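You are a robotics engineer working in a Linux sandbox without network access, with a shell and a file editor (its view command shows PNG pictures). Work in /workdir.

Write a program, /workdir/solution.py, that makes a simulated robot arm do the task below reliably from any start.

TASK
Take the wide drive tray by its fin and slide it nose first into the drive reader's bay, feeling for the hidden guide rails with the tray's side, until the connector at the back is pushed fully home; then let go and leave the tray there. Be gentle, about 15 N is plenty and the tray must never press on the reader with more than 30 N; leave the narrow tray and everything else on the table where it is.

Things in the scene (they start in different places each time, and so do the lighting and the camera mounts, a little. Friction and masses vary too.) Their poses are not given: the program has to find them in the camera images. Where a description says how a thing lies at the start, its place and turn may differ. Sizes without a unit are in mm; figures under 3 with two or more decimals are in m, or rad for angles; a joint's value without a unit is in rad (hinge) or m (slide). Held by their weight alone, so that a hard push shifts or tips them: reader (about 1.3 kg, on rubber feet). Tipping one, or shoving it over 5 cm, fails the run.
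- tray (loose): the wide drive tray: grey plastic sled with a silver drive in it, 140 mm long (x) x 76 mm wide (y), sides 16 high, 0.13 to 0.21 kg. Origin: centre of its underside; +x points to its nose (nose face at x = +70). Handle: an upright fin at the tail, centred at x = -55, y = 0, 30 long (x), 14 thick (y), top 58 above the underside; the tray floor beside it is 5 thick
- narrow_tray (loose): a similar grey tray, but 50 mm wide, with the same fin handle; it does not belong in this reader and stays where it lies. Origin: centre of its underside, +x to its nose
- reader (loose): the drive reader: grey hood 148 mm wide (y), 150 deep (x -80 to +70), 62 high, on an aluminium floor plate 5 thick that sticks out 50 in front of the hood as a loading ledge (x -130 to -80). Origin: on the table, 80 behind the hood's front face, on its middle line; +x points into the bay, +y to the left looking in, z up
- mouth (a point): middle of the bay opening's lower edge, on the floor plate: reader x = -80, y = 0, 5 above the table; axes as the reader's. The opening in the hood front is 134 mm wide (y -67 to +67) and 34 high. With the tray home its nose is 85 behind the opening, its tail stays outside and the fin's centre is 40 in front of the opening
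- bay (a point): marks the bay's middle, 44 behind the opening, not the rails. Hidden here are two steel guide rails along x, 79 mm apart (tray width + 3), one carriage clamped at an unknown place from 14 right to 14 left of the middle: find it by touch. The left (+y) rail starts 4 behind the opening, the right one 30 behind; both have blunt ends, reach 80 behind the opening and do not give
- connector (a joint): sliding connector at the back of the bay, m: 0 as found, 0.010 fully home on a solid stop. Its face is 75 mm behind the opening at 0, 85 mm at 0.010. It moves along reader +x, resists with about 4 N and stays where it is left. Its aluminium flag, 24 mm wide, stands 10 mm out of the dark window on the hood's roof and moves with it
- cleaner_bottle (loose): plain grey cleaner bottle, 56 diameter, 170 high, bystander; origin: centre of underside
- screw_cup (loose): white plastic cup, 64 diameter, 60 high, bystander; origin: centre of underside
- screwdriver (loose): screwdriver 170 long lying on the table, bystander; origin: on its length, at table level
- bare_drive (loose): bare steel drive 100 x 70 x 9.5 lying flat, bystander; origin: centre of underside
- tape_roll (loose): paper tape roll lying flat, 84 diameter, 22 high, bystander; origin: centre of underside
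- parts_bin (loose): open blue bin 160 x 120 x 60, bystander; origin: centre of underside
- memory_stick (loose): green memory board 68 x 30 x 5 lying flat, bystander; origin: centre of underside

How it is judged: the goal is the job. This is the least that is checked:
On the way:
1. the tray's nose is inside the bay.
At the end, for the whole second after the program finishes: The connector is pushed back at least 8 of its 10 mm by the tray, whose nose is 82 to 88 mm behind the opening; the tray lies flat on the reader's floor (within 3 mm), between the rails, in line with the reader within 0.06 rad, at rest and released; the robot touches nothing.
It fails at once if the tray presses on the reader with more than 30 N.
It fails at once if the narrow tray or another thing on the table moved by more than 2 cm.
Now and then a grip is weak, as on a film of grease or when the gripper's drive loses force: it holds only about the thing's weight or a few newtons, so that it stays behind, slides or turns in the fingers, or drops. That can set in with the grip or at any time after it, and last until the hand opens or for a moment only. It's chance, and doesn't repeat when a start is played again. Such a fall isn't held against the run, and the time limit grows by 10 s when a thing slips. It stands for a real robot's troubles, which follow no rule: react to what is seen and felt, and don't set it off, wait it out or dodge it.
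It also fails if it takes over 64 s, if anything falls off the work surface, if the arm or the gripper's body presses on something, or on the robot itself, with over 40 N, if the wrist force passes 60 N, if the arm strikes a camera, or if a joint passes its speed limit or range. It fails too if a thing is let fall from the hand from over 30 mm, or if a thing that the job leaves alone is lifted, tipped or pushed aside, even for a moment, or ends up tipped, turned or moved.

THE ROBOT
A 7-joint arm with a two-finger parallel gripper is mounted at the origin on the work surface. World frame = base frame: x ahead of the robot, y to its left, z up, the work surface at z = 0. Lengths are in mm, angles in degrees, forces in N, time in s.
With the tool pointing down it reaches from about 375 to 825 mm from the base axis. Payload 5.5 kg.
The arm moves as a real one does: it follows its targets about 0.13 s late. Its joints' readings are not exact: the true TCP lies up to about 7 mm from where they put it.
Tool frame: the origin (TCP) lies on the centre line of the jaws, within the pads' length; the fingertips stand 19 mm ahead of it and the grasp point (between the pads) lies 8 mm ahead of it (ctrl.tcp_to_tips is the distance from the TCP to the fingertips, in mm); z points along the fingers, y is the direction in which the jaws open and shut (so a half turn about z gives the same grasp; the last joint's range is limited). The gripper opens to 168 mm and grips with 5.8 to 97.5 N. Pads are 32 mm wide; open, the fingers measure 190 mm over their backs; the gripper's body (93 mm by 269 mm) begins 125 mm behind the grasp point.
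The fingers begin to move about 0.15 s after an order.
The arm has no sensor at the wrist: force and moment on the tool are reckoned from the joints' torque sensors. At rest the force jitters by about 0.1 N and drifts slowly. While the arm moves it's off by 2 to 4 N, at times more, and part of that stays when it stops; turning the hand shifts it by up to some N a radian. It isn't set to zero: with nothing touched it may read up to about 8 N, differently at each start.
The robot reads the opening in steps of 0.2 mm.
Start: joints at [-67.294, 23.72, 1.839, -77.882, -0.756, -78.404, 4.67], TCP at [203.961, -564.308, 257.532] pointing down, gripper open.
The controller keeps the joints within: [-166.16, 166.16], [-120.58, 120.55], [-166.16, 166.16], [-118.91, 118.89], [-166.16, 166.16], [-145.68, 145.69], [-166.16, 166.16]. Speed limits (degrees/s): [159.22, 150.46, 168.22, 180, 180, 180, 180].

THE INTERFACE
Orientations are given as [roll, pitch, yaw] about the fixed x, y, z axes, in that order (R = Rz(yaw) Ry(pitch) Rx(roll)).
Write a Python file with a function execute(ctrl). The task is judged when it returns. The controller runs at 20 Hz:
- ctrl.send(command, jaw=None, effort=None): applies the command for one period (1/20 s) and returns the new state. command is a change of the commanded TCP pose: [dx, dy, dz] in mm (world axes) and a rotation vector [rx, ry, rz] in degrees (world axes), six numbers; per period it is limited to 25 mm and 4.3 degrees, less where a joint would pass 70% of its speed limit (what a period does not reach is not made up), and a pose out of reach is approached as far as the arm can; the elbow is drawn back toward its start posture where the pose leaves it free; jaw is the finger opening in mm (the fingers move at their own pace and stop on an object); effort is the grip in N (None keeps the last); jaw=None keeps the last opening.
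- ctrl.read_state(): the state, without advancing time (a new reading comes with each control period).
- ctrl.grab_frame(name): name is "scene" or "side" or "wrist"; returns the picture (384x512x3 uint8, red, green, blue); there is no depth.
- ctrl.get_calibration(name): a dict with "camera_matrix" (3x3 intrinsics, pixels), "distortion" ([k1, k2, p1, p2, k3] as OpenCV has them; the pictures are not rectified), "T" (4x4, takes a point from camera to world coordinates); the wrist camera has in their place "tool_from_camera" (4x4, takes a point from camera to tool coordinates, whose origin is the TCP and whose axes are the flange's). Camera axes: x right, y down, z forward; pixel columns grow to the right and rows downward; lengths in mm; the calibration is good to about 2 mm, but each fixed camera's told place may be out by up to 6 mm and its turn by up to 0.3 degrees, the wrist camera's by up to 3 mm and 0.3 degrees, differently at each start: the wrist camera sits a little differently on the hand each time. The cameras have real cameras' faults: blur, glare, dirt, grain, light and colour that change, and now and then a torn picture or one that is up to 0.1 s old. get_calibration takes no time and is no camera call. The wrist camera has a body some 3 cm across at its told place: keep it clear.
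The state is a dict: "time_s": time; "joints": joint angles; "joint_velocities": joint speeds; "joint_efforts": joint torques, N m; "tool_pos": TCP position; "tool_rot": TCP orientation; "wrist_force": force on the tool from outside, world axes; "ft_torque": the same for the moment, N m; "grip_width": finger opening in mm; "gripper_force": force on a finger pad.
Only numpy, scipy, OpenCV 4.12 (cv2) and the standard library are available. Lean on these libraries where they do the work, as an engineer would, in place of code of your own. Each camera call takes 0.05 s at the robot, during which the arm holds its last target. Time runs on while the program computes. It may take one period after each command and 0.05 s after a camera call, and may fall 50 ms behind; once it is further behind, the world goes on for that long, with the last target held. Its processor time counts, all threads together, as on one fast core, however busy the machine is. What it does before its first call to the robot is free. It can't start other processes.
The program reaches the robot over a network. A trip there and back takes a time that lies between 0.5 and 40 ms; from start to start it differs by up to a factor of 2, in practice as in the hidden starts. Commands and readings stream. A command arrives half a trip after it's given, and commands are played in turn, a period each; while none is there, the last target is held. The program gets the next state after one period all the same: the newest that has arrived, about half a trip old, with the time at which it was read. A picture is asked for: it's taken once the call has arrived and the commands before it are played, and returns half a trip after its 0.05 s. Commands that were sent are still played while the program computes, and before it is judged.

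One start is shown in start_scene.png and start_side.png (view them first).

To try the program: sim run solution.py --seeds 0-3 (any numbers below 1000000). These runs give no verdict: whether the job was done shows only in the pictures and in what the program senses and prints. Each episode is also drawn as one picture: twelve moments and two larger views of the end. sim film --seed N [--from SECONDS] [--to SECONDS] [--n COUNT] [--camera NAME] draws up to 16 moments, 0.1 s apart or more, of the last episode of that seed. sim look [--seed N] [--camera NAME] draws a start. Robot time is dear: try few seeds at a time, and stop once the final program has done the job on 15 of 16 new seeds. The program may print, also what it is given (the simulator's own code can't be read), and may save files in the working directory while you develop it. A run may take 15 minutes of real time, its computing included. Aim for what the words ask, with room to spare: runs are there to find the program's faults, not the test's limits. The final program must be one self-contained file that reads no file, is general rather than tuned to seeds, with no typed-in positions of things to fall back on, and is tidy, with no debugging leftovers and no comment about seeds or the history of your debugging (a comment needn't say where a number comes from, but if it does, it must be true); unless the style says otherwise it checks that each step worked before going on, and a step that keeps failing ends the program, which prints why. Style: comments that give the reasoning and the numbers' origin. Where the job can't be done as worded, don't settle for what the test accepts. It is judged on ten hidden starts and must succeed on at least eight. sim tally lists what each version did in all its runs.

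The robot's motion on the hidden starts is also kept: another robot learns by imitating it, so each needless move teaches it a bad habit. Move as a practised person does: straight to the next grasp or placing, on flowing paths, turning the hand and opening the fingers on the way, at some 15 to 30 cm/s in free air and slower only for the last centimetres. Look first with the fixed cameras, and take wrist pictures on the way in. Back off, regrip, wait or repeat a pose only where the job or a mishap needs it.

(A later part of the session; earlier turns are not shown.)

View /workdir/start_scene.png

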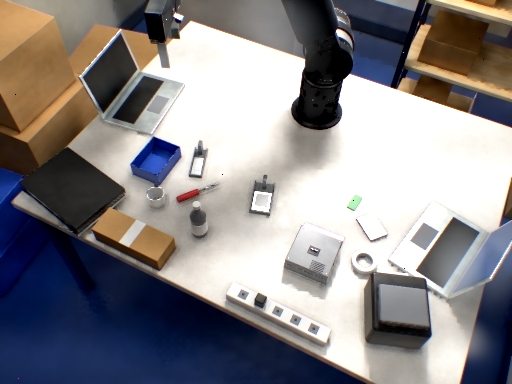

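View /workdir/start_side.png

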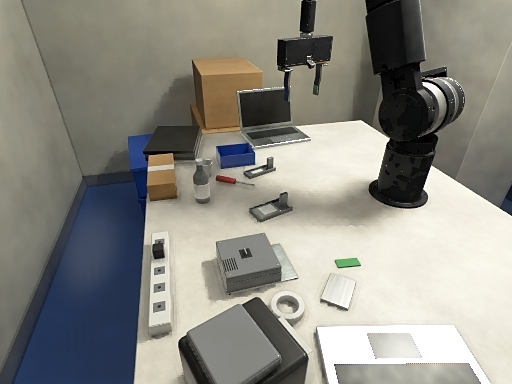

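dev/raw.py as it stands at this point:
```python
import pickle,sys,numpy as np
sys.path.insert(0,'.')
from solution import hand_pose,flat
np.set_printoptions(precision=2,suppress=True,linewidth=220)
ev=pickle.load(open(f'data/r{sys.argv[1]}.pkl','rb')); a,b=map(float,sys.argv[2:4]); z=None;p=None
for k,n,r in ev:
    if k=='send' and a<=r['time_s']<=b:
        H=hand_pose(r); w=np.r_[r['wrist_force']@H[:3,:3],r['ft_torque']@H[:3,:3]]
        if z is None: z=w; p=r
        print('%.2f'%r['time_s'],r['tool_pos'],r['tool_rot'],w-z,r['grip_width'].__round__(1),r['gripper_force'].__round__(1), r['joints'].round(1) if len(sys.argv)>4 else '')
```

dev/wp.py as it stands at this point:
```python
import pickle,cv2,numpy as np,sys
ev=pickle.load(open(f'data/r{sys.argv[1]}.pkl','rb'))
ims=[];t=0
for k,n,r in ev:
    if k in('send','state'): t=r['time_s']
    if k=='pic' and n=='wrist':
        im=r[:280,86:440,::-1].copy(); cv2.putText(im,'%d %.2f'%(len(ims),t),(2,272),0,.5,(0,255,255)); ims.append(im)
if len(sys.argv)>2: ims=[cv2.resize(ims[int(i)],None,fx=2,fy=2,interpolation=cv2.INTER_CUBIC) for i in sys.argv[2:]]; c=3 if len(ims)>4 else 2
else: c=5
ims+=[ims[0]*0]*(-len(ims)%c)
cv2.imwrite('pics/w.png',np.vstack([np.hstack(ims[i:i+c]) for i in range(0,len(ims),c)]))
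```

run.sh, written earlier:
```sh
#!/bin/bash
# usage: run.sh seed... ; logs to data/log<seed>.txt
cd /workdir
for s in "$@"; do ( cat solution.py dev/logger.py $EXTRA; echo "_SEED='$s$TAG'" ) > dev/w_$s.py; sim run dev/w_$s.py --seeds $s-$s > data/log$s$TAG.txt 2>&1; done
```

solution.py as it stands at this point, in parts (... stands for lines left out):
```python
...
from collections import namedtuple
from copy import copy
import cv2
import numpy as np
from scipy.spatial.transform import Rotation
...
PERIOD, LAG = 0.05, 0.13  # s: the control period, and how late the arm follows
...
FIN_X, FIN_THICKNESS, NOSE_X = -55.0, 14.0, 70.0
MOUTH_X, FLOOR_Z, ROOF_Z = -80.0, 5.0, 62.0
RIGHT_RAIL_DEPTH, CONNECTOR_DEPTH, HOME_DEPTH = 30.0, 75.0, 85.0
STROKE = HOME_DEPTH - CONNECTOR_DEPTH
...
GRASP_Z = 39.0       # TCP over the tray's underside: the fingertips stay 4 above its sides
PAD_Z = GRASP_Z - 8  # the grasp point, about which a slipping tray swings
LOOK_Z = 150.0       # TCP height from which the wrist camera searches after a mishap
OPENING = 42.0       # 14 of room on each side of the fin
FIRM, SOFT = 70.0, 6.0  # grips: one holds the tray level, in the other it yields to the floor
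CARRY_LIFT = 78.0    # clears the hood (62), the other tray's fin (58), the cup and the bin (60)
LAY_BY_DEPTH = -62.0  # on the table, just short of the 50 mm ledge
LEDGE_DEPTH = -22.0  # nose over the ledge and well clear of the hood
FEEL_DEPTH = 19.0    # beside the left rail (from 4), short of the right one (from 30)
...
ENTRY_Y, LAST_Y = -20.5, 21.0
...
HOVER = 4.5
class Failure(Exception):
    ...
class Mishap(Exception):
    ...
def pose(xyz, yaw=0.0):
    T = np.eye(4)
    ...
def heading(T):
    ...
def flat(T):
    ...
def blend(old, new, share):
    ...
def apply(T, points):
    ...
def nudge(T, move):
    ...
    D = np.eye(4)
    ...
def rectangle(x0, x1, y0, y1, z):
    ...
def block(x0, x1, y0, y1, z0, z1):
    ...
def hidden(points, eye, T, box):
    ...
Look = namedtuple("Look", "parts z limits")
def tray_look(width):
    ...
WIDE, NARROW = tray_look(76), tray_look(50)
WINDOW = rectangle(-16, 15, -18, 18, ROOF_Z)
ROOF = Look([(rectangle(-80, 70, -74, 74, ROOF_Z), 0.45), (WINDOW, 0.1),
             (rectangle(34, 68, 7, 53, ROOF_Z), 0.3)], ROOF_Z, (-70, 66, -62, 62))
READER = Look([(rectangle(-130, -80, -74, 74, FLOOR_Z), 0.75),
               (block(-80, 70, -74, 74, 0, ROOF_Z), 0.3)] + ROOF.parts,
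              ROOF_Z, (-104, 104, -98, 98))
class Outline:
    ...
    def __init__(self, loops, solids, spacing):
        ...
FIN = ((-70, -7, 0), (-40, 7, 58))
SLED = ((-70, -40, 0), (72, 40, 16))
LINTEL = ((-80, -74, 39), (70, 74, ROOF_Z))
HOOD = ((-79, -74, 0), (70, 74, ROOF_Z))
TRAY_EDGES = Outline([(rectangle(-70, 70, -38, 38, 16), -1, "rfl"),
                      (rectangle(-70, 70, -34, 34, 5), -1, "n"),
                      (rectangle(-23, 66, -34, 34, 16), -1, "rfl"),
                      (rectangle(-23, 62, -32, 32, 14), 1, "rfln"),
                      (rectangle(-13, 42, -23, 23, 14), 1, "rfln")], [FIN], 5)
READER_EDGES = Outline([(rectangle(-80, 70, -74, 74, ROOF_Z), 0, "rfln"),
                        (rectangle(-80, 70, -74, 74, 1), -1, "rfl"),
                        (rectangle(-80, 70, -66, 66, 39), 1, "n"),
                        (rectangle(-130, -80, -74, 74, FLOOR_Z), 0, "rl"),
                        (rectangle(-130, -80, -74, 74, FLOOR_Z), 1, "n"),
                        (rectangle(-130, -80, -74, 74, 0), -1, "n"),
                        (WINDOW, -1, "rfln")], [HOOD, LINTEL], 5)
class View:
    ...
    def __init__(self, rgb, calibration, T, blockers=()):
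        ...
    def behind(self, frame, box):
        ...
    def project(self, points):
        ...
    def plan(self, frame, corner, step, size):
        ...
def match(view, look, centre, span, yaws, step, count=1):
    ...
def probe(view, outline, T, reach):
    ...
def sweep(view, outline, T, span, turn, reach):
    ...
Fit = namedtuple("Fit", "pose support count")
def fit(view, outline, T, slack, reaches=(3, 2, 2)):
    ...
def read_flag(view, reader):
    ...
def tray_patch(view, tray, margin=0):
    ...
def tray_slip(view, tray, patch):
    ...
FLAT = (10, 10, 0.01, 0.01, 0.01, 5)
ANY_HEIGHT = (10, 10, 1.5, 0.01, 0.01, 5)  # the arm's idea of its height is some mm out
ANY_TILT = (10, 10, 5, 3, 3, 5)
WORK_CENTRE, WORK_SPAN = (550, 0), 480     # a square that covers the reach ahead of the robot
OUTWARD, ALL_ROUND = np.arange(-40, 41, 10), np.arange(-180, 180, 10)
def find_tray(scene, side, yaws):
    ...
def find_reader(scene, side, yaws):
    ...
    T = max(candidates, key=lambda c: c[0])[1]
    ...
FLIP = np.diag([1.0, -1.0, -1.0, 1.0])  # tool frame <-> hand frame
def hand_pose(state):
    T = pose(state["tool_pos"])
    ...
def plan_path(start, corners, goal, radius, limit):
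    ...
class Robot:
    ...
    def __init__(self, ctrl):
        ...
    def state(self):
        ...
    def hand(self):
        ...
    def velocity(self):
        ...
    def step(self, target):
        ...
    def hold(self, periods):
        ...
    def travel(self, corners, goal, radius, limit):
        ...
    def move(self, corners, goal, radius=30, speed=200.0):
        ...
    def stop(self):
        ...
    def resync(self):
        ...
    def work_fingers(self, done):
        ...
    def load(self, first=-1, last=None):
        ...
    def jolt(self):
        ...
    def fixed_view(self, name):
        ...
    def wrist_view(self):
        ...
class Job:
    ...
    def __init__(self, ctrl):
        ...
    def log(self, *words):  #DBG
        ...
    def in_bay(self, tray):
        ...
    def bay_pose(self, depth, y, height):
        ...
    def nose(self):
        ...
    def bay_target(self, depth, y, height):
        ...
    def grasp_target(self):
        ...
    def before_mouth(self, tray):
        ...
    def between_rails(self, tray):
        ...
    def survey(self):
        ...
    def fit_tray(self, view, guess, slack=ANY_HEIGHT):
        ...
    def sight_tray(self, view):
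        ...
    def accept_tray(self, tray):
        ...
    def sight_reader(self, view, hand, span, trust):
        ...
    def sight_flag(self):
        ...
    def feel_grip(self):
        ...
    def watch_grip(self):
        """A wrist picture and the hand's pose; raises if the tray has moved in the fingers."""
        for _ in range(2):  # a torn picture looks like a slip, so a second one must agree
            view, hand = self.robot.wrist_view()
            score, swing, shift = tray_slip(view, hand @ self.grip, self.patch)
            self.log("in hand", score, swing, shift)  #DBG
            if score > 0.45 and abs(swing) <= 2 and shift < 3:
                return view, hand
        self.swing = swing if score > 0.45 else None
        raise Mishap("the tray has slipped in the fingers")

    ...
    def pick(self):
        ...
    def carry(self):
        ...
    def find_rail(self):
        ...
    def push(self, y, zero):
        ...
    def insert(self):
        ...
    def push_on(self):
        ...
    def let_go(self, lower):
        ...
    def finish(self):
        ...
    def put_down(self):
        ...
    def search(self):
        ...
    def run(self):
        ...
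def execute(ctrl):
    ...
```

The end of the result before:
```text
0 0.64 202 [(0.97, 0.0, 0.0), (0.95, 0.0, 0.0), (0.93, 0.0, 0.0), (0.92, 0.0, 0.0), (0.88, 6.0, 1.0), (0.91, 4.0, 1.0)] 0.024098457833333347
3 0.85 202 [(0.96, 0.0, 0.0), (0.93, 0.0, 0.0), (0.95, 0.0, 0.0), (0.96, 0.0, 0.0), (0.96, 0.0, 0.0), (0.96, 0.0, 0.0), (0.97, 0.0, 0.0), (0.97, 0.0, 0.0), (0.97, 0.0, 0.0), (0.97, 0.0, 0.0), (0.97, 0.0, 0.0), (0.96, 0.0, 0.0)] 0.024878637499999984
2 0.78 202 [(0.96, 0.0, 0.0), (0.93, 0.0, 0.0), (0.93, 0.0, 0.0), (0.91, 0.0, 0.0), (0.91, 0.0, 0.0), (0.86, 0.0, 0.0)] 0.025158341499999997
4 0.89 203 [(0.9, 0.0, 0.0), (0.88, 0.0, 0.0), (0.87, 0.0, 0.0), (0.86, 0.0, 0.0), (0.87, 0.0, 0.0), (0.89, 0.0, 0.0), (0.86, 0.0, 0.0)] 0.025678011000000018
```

```bash
cd /workdir; sed -i 's/score > 0.45/score > 0.55/g' solution.py; for s in 0 2 4 5; do dev/run.sh $s & done; wait; for s in 0 2 4 5; do grep -vE '  (feel|push) |in hand|tray cand' data/log$s.txt; done
```

```text
seed 0: ran (17.29 s, 0.08 s of it while the program computed)
  peaks (forces smoothed over 0.04 s; joint_speed as a share of its limit): {'wrist_N': 32.94, 'joint_speed': 0.21}
  printed:
      reader [1.75, 1.19, 1.05, 1.03] [674.7  52.9  -0.  -10.4] 0.58 [687.1  58.1  -0.  -12. ] 0.76
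     2.17 tray [ 489.46 -261.04    2.46  -12.76] 0.48 226 [  42.8    74.24 -147.  ]
     2.63 tray [ 489.99 -260.85    3.03  -13.62] 0.53 208 [   6.24    5.28 -121.71]
     3.80 tray [ 490.15 -261.22    4.05  -13.49] 0.62 202 [-1.87  1.09  0.37]
     3.80 grip [ 57.4   -0.44 -37.75   0.15] 13.77 70.0
     6.06 reader [684.98  51.48   4.05 -11.24] [687.41  52.71   4.05 -11.69] 0.27 [ 29.46  96.79 -88.33]
     6.42 reader [686.2   52.1    4.05 -11.46] [688.36  54.6    4.05  -9.59] 0.37 [ -0.39  -2.8  -92.38]
     7.53 floor -0.4 [1.39 0.18 3.82]
     8.14 reader [687.28  53.35   4.05 -10.53] [688.38  51.29   4.05 -11.24] 0.28 [ 52.31 -21.56  -4.95]
    11.29 rail 10.16 [-0.3  -1.98 -0.45]
    13.59 met 75.21
    14.39 pushed 85.89 [-5.54  0.31 -1.22] 4.5
    14.46 reader [687.94  52.12   4.05 -10.96] [689.53  51.27   4.05 -11.48] 0.55 [ 2.3  -0.8  -0.18]
    14.46 flag 9.75
    14.81 let go 2.07 [84.54  8.39  3.85]
    15.87 reader [689.53  51.27   4.05 -11.48] [689.48  51.59   4.05 -11.23] 0.56 [-2.96  1.89 45.93]
    15.87 flag 9.75
    The tray is home and released.
seed 0 drawn, picture: /workdir/pics/film_16_0.png
1 run
seed 2: ran (17.25 s, 0.09 s of it while the program computed)
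  peaks (forces smoothed over 0.04 s; joint_speed as a share of its limit): {'wrist_N': 30.42, 'joint_speed': 0.42}
  printed:
      reader [1.65, 1.08, 0.91, 1.07] [601.2  71.8   0.   -9.9] 0.64 [609.9  74.8   0.   -9.1] 0.69
     2.73 tray [ 556.77 -109.42    0.64    4.9 ] 0.78 211 [  26.49   56.95 -147.24]
     3.19 tray [ 556.75 -109.02    0.6     4.87] 0.8 208 [  -8.56   -9.61 -121.01]
     4.35 tray [ 557.27 -109.16    1.85    4.77] 0.78 202 [ 3.88 -0.29  2.67]
     4.35 grip [ 57.94  -0.41 -37.42  -0.11] 13.77 69.99
     6.27 reader [598.67  60.88   1.85  -9.53] [600.26  64.5    1.85  -9.32] 0.51 [-25.64  46.09 -56.54]
     6.68 reader [599.47  62.69   1.85  -9.42] [599.96  65.14   1.85  -8.97] 0.56 [ -4.61  -0.56 -93.74]
     7.98 floor -2.19 [0.67 0.4  2.69]
     8.60 reader [599.71  63.92   1.85  -9.2 ] [600.61  65.16   1.85  -8.96] 0.48 [ 52.85 -11.17  -6.83]
    11.25 rail 4.57 [ 0.1  -2.62  0.68]
    13.60 met 75.09
    14.35 pushed 85.69 [-3.96 -1.9  -0.22] 4.5
    14.41 reader [600.25  64.66   1.85  -9.06] [600.6   63.87   1.85  -9.21] 0.81 [6.74 0.94 3.16]
    14.41 flag 10.25
    14.76 let go 1.69 [86.61  3.47  3.78]
    15.82 reader [600.6   63.87   1.85  -9.21] [601.36  63.75   1.85  -9.22] 0.79 [-3.26 -7.86 47.92]
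    15.82 flag 10.25
    The tray is home and released.
seed 2 drawn, picture: /workdir/pics/film_17_2.png
1 run
seed 4: ran (17.19 s, 0.09 s of it while the program computed)
  peaks (forces smoothed over 0.04 s; joint_speed as a share of its limit): {'wrist_N': 19.33, 'joint_speed': 0.31}
  printed:
      reader [1.41, 0.95, 0.99, 1.09] [645.8 125.6  -0.   -9.4] 0.62 [656.3 128.6  -0.   -9.9] 0.58
     2.38 tray [ 467.65 -221.02    0.87    3.55] 0.82 214 [  33.4    64.51 -136.5 ]
     2.85 tray [ 468.24 -220.78    0.84    3.73] 0.85 208 [   1.38    6.62 -123.5 ]
     4.02 tray [ 468.72 -219.93    0.72    3.83] 0.9 202 [ 4.19 -1.89  2.26]
     4.02 grip [ 57.59   0.11 -38.98   0.1 ] 13.77 69.97
     6.43 reader [652.41 127.87   0.72  -9.65] [655.72 128.61   0.72  -9.19] 0.56 [ 19.66  94.38 -84.12]
     6.80 reader [654.07 128.24   0.72  -9.42] [657.09 130.6    0.72  -8.26] 0.57 [ -0.09 -11.85 -95.35]
     7.85 floor -0.05 [1.09 0.62 1.94]
     8.47 reader [655.58 129.42   0.72  -8.84] [656.1  129.02   0.72  -9.28] 0.54 [ 54.72 -21.41  -4.77]
    11.12 rail 4.37 [ 0.51 -2.44  0.43]
    13.47 met 75.73
    14.27 pushed 86.4 [-5.04  0.41 -0.42] 4.5
    14.33 reader [655.89 129.18   0.72  -9.1 ] [657.26 127.66   0.72  -9.16] 0.76 [ 2.15 -0.45 -0.2 ]
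    14.33 flag 10.75
    14.68 let go 1.66 [85.16  3.12  4.  ]
    15.75 reader [657.26 127.66   0.72  -9.16] [657.66 127.65   0.72  -9.21] 0.8 [-2.29 -1.6  48.43]
    15.75 flag 10.75
    The tray is home and released.
seed 4 drawn, picture: /workdir/pics/film_15_4.png
1 run
seed 5: ran (15.79 s, 0.1 s of it while the program computed)
  peaks (forces smoothed over 0.04 s; joint_speed as a share of its limit): {'wrist_N': 34.2, 'joint_speed': 0.48}
  printed:
      reader [1.78, 1.08, 0.97, 1.03] [575.3 120.7   0.   -4.8] 0.63 [582.9 128.7  -0.   -5.5] 0.55
     2.44 tray [ 436.5  -183.79   -1.04    4.61] 0.88 212 [  19.06   50.6  -129.63]
     2.90 tray [ 436.72 -183.8    -0.32    4.51] 0.89 208 [   2.83   11.71 -118.68]
     4.02 tray [ 437.14 -184.22   -0.12    4.59] 0.86 202 [-1.09 -0.56  0.41]
     4.02 grip [ 55.6   -0.33 -39.21   0.08] 13.77 69.95
     6.22 reader [579.16 125.6   -0.12  -5.16] [585.87 127.51  -0.12  -4.22] 0.51 [ -6.63 113.29 -88.13]
     6.58 reader [582.51 126.56  -0.12  -4.69] [585.65 127.32  -0.12  -4.52] 0.55 [ 13.22  -2.67 -90.51]
     7.83 floor -1.37 [1.06 0.22 4.29]
     8.45 reader [584.08 126.94  -0.12  -4.61] [582.91 124.04  -0.12  -7.36] 0.32 [54.29 -6.15 -5.66]
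     9.75 rail -10.39 [ 0.66 -2.96  0.58]
    12.15 met 76.13
    12.90 pushed 86.74 [-6.34  0.05 -1.53] 4.5
    12.96 reader [583.38 125.2   -0.12  -6.26] [585.67 127.08  -0.12  -4.91] 0.79 [6.44 2.39 3.82]
    12.96 flag 10.75
    13.31 let go 0.71 [ 85.53 -12.92   3.58]
    14.38 reader [585.67 127.08  -0.12  -4.91] [586.09 127.02  -0.12  -5.07] 0.8 [-2.41 -8.18 48.1 ]
    14.38 flag 10.75
    The tray is home and released.
seed 5 drawn, picture: /workdir/pics/film_14_5.png
1 run
```

```bash
cd /workdir; python dev/raw.py 0 14.3 15.6; echo; python dev/raw.py 5 12.9 14.1; echo; python dev/raw.py 5 7.6 8.7;echo; python dev/raw.py 5 3.1 4.4; python dev/wp.py 5 7 8 9 10
```

View /workdir/pics/w.png

```text
14.34 [570.27  83.59  51.32] [180.     0.   -11.12] [0. 0. 0. 0. 0. 0.] 13.8 70.0 
14.39 [570.53  83.54  51.29] [180.    -0.   -11.12] [-0.11  0.1   0.17  0.03  0.02  0.  ] 13.8 70.0 
14.51 [570.62  83.42  51.33] [179.99  -0.01 -11.1 ] [ 2.21  0.69  1.34  0.2  -0.78  0.03] 13.9 6.0 
14.56 [570.62  83.41  51.33] [179.99  -0.01 -11.1 ] [ 1.87  0.51  1.26  0.2  -0.74  0.04] 13.9 6.0 
14.61 [570.62  83.41  51.33] [179.99  -0.01 -11.1 ] [ 1.86  0.53  1.31  0.2  -0.74  0.04] 13.9 6.0 
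14.66 [570.62  83.41  51.34] [179.99  -0.01 -11.1 ] [ 1.8   0.52  1.26  0.2  -0.74  0.04] 13.9 6.0 
14.71 [570.6   83.4   51.27] [179.99  -0.   -11.1 ] [ 2.45  0.55  1.44  0.19 -0.89  0.02] 13.9 6.0 
14.76 [570.52  83.36  50.93] [179.98   0.02 -11.11] [ 3.5  -0.16  1.09  0.06 -1.24 -0.06] 13.9 6.0 
14.81 [570.68  83.37  50.26] [179.98   0.02 -11.1 ] [-0.71  0.31  2.78  0.14 -0.    0.01] 13.9 6.0 
14.86 [570.9   83.31  49.3 ] [179.98   0.01 -11.1 ] [-0.35  0.07  2.88  0.12 -0.11 -0.03] 13.8 70.0 
14.91 [571.07  83.31  48.09] [179.98  -0.01 -11.1 ] [ 1.03 -0.02  2.36  0.08 -0.42 -0.06] 13.8 70.0 
14.96 [571.01  83.25  47.55] [179.98  -0.   -11.11] [-4.25  1.   52.83  0.7   0.77 -0.09] 13.8 70.1 
15.01 [571.6   83.33  47.29] [-179.99   -0.08  -11.11] [ 5.38  0.2   3.93  0.12 -1.64 -0.09] 17.3 0.0 
15.06 [572.1   83.38  47.1 ] [-179.97   -0.14  -11.12] [ 5.54  0.27  4.2   0.11 -1.64 -0.09] 25.7 0.0 
15.11 [571.97  83.29  46.9 ] [-179.97   -0.13  -11.12] [ 5.28  0.01  3.69  0.09 -1.6  -0.08] 35.2 0.0 
15.16 [571.68  83.2   46.74] [-179.98   -0.11  -11.12] [ 4.97 -0.18  3.56  0.06 -1.56 -0.09] 39.6 0.0 
15.21 [571.57  83.24  46.67] [-179.98   -0.1   -11.12] [ 5.09 -0.23  3.47  0.06 -1.59 -0.1 ] 41.1 0.0 
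15.26 [571.44  83.37  46.78] [-179.98   -0.08  -11.11] [ 6.78  0.44  2.63  0.13 -1.79 -0.11] 41.7 0.0 
15.31 [569.3   83.08  47.96] [179.93   0.16 -11.1 ] [ 6.57 -0.25  0.71  0.   -1.84 -0.16] 41.8 0.0 
15.36 [566.81  82.59  51.47] [179.82   0.44 -11.09] [ 5.27 -0.55 -1.17 -0.06 -1.66 -0.14] 42.0 0.0 
15.41 [566.13  82.41  57.97] [179.78   0.52 -11.06] [ 4.52 -0.82 -1.78 -0.15 -1.52 -0.11] 42.0 0.0 
15.46 [567.1   82.61  66.89] [179.83   0.42 -11.03] [ 4.76 -0.3  -0.03 -0.09 -1.52 -0.1 ] 42.0 0.0 
15.51 [568.68  82.93  76.64] [179.91   0.22 -11.01] [ 5.18 -0.36  1.11 -0.08 -1.57 -0.09] 42.0 0.0 
15.56 [570.    83.19  85.81] [179.99   0.03 -11.02] [ 6.15 -0.9   1.6  -0.18 -1.72 -0.13] 42.0 0.0 

12.90 [464.31 127.29  47.76] [179.99   0.03  -6.36] [0. 0. 0. 0. 0. 0.] 13.8 69.9 
13.01 [465.13 127.65  48.54] [-179.97   -0.04   -6.34] [-0.51 -0.77  0.87 -0.14 -0.04 -0.03] 13.9 6.0 
13.06 [465.5  127.77  49.  ] [-179.94   -0.08   -6.34] [-0.14 -0.29  0.86 -0.12 -0.14 -0.02] 13.9 6.0 
13.11 [465.74 127.78  49.27] [-179.93   -0.1    -6.34] [ 0.55 -0.18  0.99 -0.12 -0.31 -0.02] 13.9 6.0 
13.16 [465.54 127.73  49.03] [-179.94   -0.07   -6.34] [ 3.7   0.19  0.65  0.03 -1.32 -0.07] 13.9 6.0 
13.21 [465.59 127.76  48.28] [-179.94   -0.09   -6.34] [ 4.64  0.49  0.84  0.15 -1.43 -0.14] 13.9 6.0 
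13.26 [465.49 127.81  47.31] [-179.92   -0.1    -6.33] [ 5.01  0.38  0.85  0.14 -1.53 -0.17] 13.9 6.0 
13.31 [465.25 127.82  46.29] [-179.91   -0.1    -6.34] [ 5.63  0.29  1.02  0.2  -1.71 -0.28] 13.9 6.0 
13.36 [465.13 127.77  45.36] [-179.89   -0.11   -6.34] [ 4.72  0.09  5.92  0.29 -2.05 -0.31] 13.8 70.0 
13.41 [465.21 127.67  44.63] [-179.88   -0.13   -6.35] [ 3.32  0.14 11.86  0.45 -2.21 -0.22] 13.8 70.0 
13.46 [465.2 127.6  44.3] [-179.89   -0.11   -6.35] [-2.47  3.77 50.51  1.44 -0.61 -0.22] 13.8 70.0 
13.51 [465.36 127.55  43.86] [-179.9    -0.12   -6.37] [ 6.42  1.12  3.74  0.24 -1.86 -0.23] 17.3 0.0 
13.56 [465.05 127.35  43.27] [-179.94   -0.09   -6.37] [ 5.97  0.86  3.16  0.23 -1.83 -0.29] 25.7 0.0 
13.61 [464.51 127.14  42.7 ] [-179.97   -0.03   -6.37] [ 5.94  0.55  2.55  0.25 -1.87 -0.36] 35.2 0.0 
13.66 [464.06 126.93  42.27] [179.98   0.03  -6.37] [ 5.91  0.51  2.02  0.24 -1.91 -0.39] 39.6 0.0 
13.71 [464.09 126.74  42.33] [179.95   0.03  -6.37] [ 5.44  0.56  1.27  0.23 -1.88 -0.39] 41.1 0.0 
13.76 [464.75 126.56  43.42] [179.94  -0.07  -6.38] [ 7.66  1.05  0.4   0.12 -2.2  -0.37] 41.7 0.0 
13.81 [463.59 125.85  45.82] [179.87   0.03  -6.42] [ 7.22  0.67 -0.95  0.04 -2.4  -0.54] 41.8 0.0 
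13.86 [461.6  125.21  50.02] [179.82   0.25  -6.46] [ 6.26  0.01 -1.41 -0.13 -2.39 -0.56] 42.0 0.0 
13.91 [460.97 125.36  56.47] [179.84   0.35  -6.46] [ 5.62 -0.04 -0.57 -0.11 -2.13 -0.41] 42.0 0.0 
13.96 [461.69 126.13  64.8 ] [179.92   0.3   -6.43] [ 5.45  0.71  0.91  0.12 -1.86 -0.3 ] 42.0 0.0 
14.01 [462.9  126.78  73.92] [-179.98    0.16   -6.41] [ 6.23  1.08  2.36  0.29 -2.   -0.42] 42.0 0.0 
14.06 [463.97 127.17  82.64] [-179.9     0.02   -6.4 ] [ 6.1  -0.07  2.34 -0.15 -2.01 -0.24] 42.0 0.0 

7.63 [355.71 125.01  44.78] [-179.99   -0.02   -4.69] [0. 0. 0. 0. 0. 0.] 13.8 69.9 
7.68 [355.69 124.98  44.25] [-179.99   -0.01   -4.69] [-0.15 -0.15 -0.09 -0.04  0.02  0.03] 13.8 69.9 
7.73 [355.68 124.96  43.72] [-179.99   -0.01   -4.69] [-0.21 -0.14 -0.01 -0.06  0.06  0.06] 13.8 69.9 
7.78 [355.67 124.95  43.21] [-180.     -0.01   -4.69] [-0.23 -0.18 -0.03 -0.01  0.08  0.06] 13.8 69.9 
7.83 [355.7  124.94  42.72] [-180.     -0.01   -4.69] [-1.23 -0.24  4.32  0.03 -0.11  0.06] 13.8 70.0 
7.88 [355.76 124.91  42.27] [-180.     -0.02   -4.69] [-1.84 -0.13  8.58  0.16 -0.27  0.1 ] 13.8 70.0 
7.93 [355.72 124.68  42.15] [179.98  -0.02  -4.69] [-0.39  1.93  8.32  0.83 -0.77  0.28] 13.8 70.0 
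7.98 [355.8  124.31  42.43] [179.95  -0.06  -4.7 ] [-0.88  1.58  5.63  0.58 -0.45  0.16] 13.8 70.0 
8.03 [355.95 123.88  42.78] [179.93  -0.08  -4.74] [-0.47  0.81  1.69  0.26 -0.25  0.07] 13.8 69.9 
8.08 [356.06 124.2   43.54] [179.93   0.02  -4.75] [-1.64 -0.51 -1.47 -0.1   0.15  0.  ] 13.8 69.9 
8.13 [357.88 125.03  44.87] [-179.99    0.04   -4.69] [-2.81  1.04 -1.59  0.01  0.42  0.16] 13.8 69.9 
8.18 [361.53 125.2   46.41] [-179.93   -0.07   -4.67] [-2.04  0.65 -0.64  0.01  0.43  0.25] 13.8 69.9 
8.23 [365.73 124.56  47.7 ] [-179.91   -0.18   -4.72] [-1.31  0.26 -0.67 -0.11  0.31  0.24] 13.8 69.9 
8.28 [369.51 123.81  48.37] [-179.92   -0.23   -4.78] [-1.32  0.3  -0.75 -0.09  0.32  0.22] 13.8 69.9 
8.33 [372.64 123.27  48.45] [-179.94   -0.21   -4.81] [-1.25  0.6  -0.31  0.12  0.36  0.16] 13.8 69.9 
8.38 [375.39 122.93  48.2 ] [-179.96   -0.15   -4.81] [-0.96  0.17 -0.9  -0.08  0.21  0.15] 13.8 69.9 
8.50 [381.38 122.29  47.54] [179.98  -0.06  -4.8 ] [ 0.38  1.01 -0.52  0.23 -0.01 -0.01] 13.8 69.9 
8.55 [382.88 122.02  47.4 ] [179.95  -0.03  -4.87] [-0.48  0.85 -0.54  0.26  0.12 -0.03] 13.8 69.9 
8.60 [384.29 121.94  47.48] [179.92   0.01  -4.94] [-1.2   0.65 -0.56  0.21  0.21 -0.01] 13.8 69.9 
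8.65 [386.45 122.17  47.72] [179.89   0.    -5.06] [-0.6   0.55 -0.33  0.14  0.06 -0.03] 13.8 69.9 
8.70 [389.06 122.64  47.95] [179.88  -0.04  -5.31] [-0.04 -0.03 -0.01  0.04  0.06  0.04] 13.8 70.0 

3.10 [ 383.01 -188.84   84.17] [179.92  -0.16   4.62] [0. 0. 0. 0. 0. 0.] 42.0 0.0 
3.15 [ 383.31 -188.92   79.67] [179.92  -0.21   4.58] [ 0.12 -0.71  0.33 -0.12 -0.04  0.02] 42.0 0.0 
3.20 [ 382.95 -189.05   74.64] [179.93  -0.18   4.52] [-0.1  -1.28 -0.11 -0.26 -0.03  0.05] 42.0 0.0 
3.25 [ 382.31 -189.08   69.4 ] [179.95  -0.1    4.48] [-0.38 -1.27 -0.12 -0.22  0.06  0.07] 42.0 0.0 
3.30 [ 381.73 -188.92   64.3 ] [179.98  -0.01   4.47] [-0.72 -1.2   0.06 -0.14  0.19  0.1 ] 42.0 0.0 
3.35 [ 381.4  -188.65   59.63] [-180.      0.05    4.48] [-1.03 -1.1  -0.28 -0.17  0.27  0.16] 42.0 0.0 
3.40 [ 381.33 -188.37   55.49] [-179.98    0.09    4.51] [-0.62 -1.33 -0.97 -0.36  0.06  0.14] 42.0 0.0 
3.45 [ 381.43 -188.18   51.91] [-179.97    0.1     4.53] [-0.73 -1.16 -1.26 -0.34  0.08  0.13] 42.0 0.0 
3.50 [ 381.59 -188.1    48.81] [-179.97    0.08    4.54] [-0.24 -1.17 -1.88 -0.45 -0.12  0.08] 42.0 0.0 
3.55 [ 381.75 -188.14   46.1 ] [-179.98    0.05    4.54] [-0.56 -1.26 -1.5  -0.43 -0.01  0.12] 42.0 0.0 
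3.60 [ 381.86 -188.23   43.7 ] [-179.98    0.03    4.53] [-0.54 -1.   -1.26 -0.31  0.02  0.1 ] 42.0 0.0 
3.65 [ 381.8  -188.33   41.65] [-179.99    0.03    4.51] [-0.56 -1.12 -1.48 -0.37  0.03  0.12] 42.0 0.0 
3.70 [ 381.57 -188.4    40.14] [-179.99    0.06    4.5 ] [-0.39 -1.24 -1.22 -0.36 -0.01  0.08] 42.0 0.0 
3.75 [ 381.42 -188.4    39.32] [-179.99    0.08    4.5 ] [-0.65 -1.39 -1.29 -0.42  0.05  0.14] 42.0 0.0 
3.80 [ 381.52 -188.35   39.07] [-179.98    0.06    4.51] [-0.67 -1.66 -1.17 -0.5   0.06  0.17] 38.4 0.0 
3.85 [ 381.69 -188.29   39.07] [-179.98    0.03    4.51] [-0.94 -1.73 -1.17 -0.5   0.11  0.21] 30.1 0.0 
3.90 [ 381.74 -188.26   39.07] [-179.98    0.02    4.51] [-0.87 -1.65 -1.02 -0.48  0.11  0.21] 20.1 0.0 
3.95 [ 381.71 -188.27   39.09] [-179.98    0.01    4.51] [-1.08 -1.53 -1.75 -0.49  0.18  0.23] 13.8 70.0 
4.07 [ 381.54 -188.36   39.15] [-179.99    0.01    4.49] [-0.82 -1.64 -2.13 -0.49  0.17  0.21] 13.8 69.9 
4.12 [ 381.5  -188.39   39.17] [-179.99    0.01    4.49] [-0.72 -1.71 -2.24 -0.5   0.17  0.21] 13.8 69.9 
4.17 [ 381.45 -188.4    39.21] [180.     0.01   4.49] [-0.77 -1.65 -2.41 -0.52  0.16  0.21] 13.8 69.9 
4.22 [ 380.96 -188.19   39.68] [-179.98    0.06    4.5 ] [ 0.2  -2.48 -4.37 -0.73 -0.08  0.2 ] 13.8 69.9 
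4.27 [ 379.29 -187.23   41.8 ] [-179.84    0.26    4.51] [-0.69 -1.66 -5.63 -0.73 -0.13  0.1 ] 13.8 69.9 
4.32 [ 378.49 -186.44   46.25] [-179.73    0.38    4.45] [-0.9  -0.97 -6.52 -0.75 -0.15  0.14] 13.8 69.9 
4.37 [ 378.82 -186.5    53.09] [-179.72    0.36    4.43] [-0.73 -0.99 -5.2  -0.54 -0.03  0.11] 13.8 69.9
```

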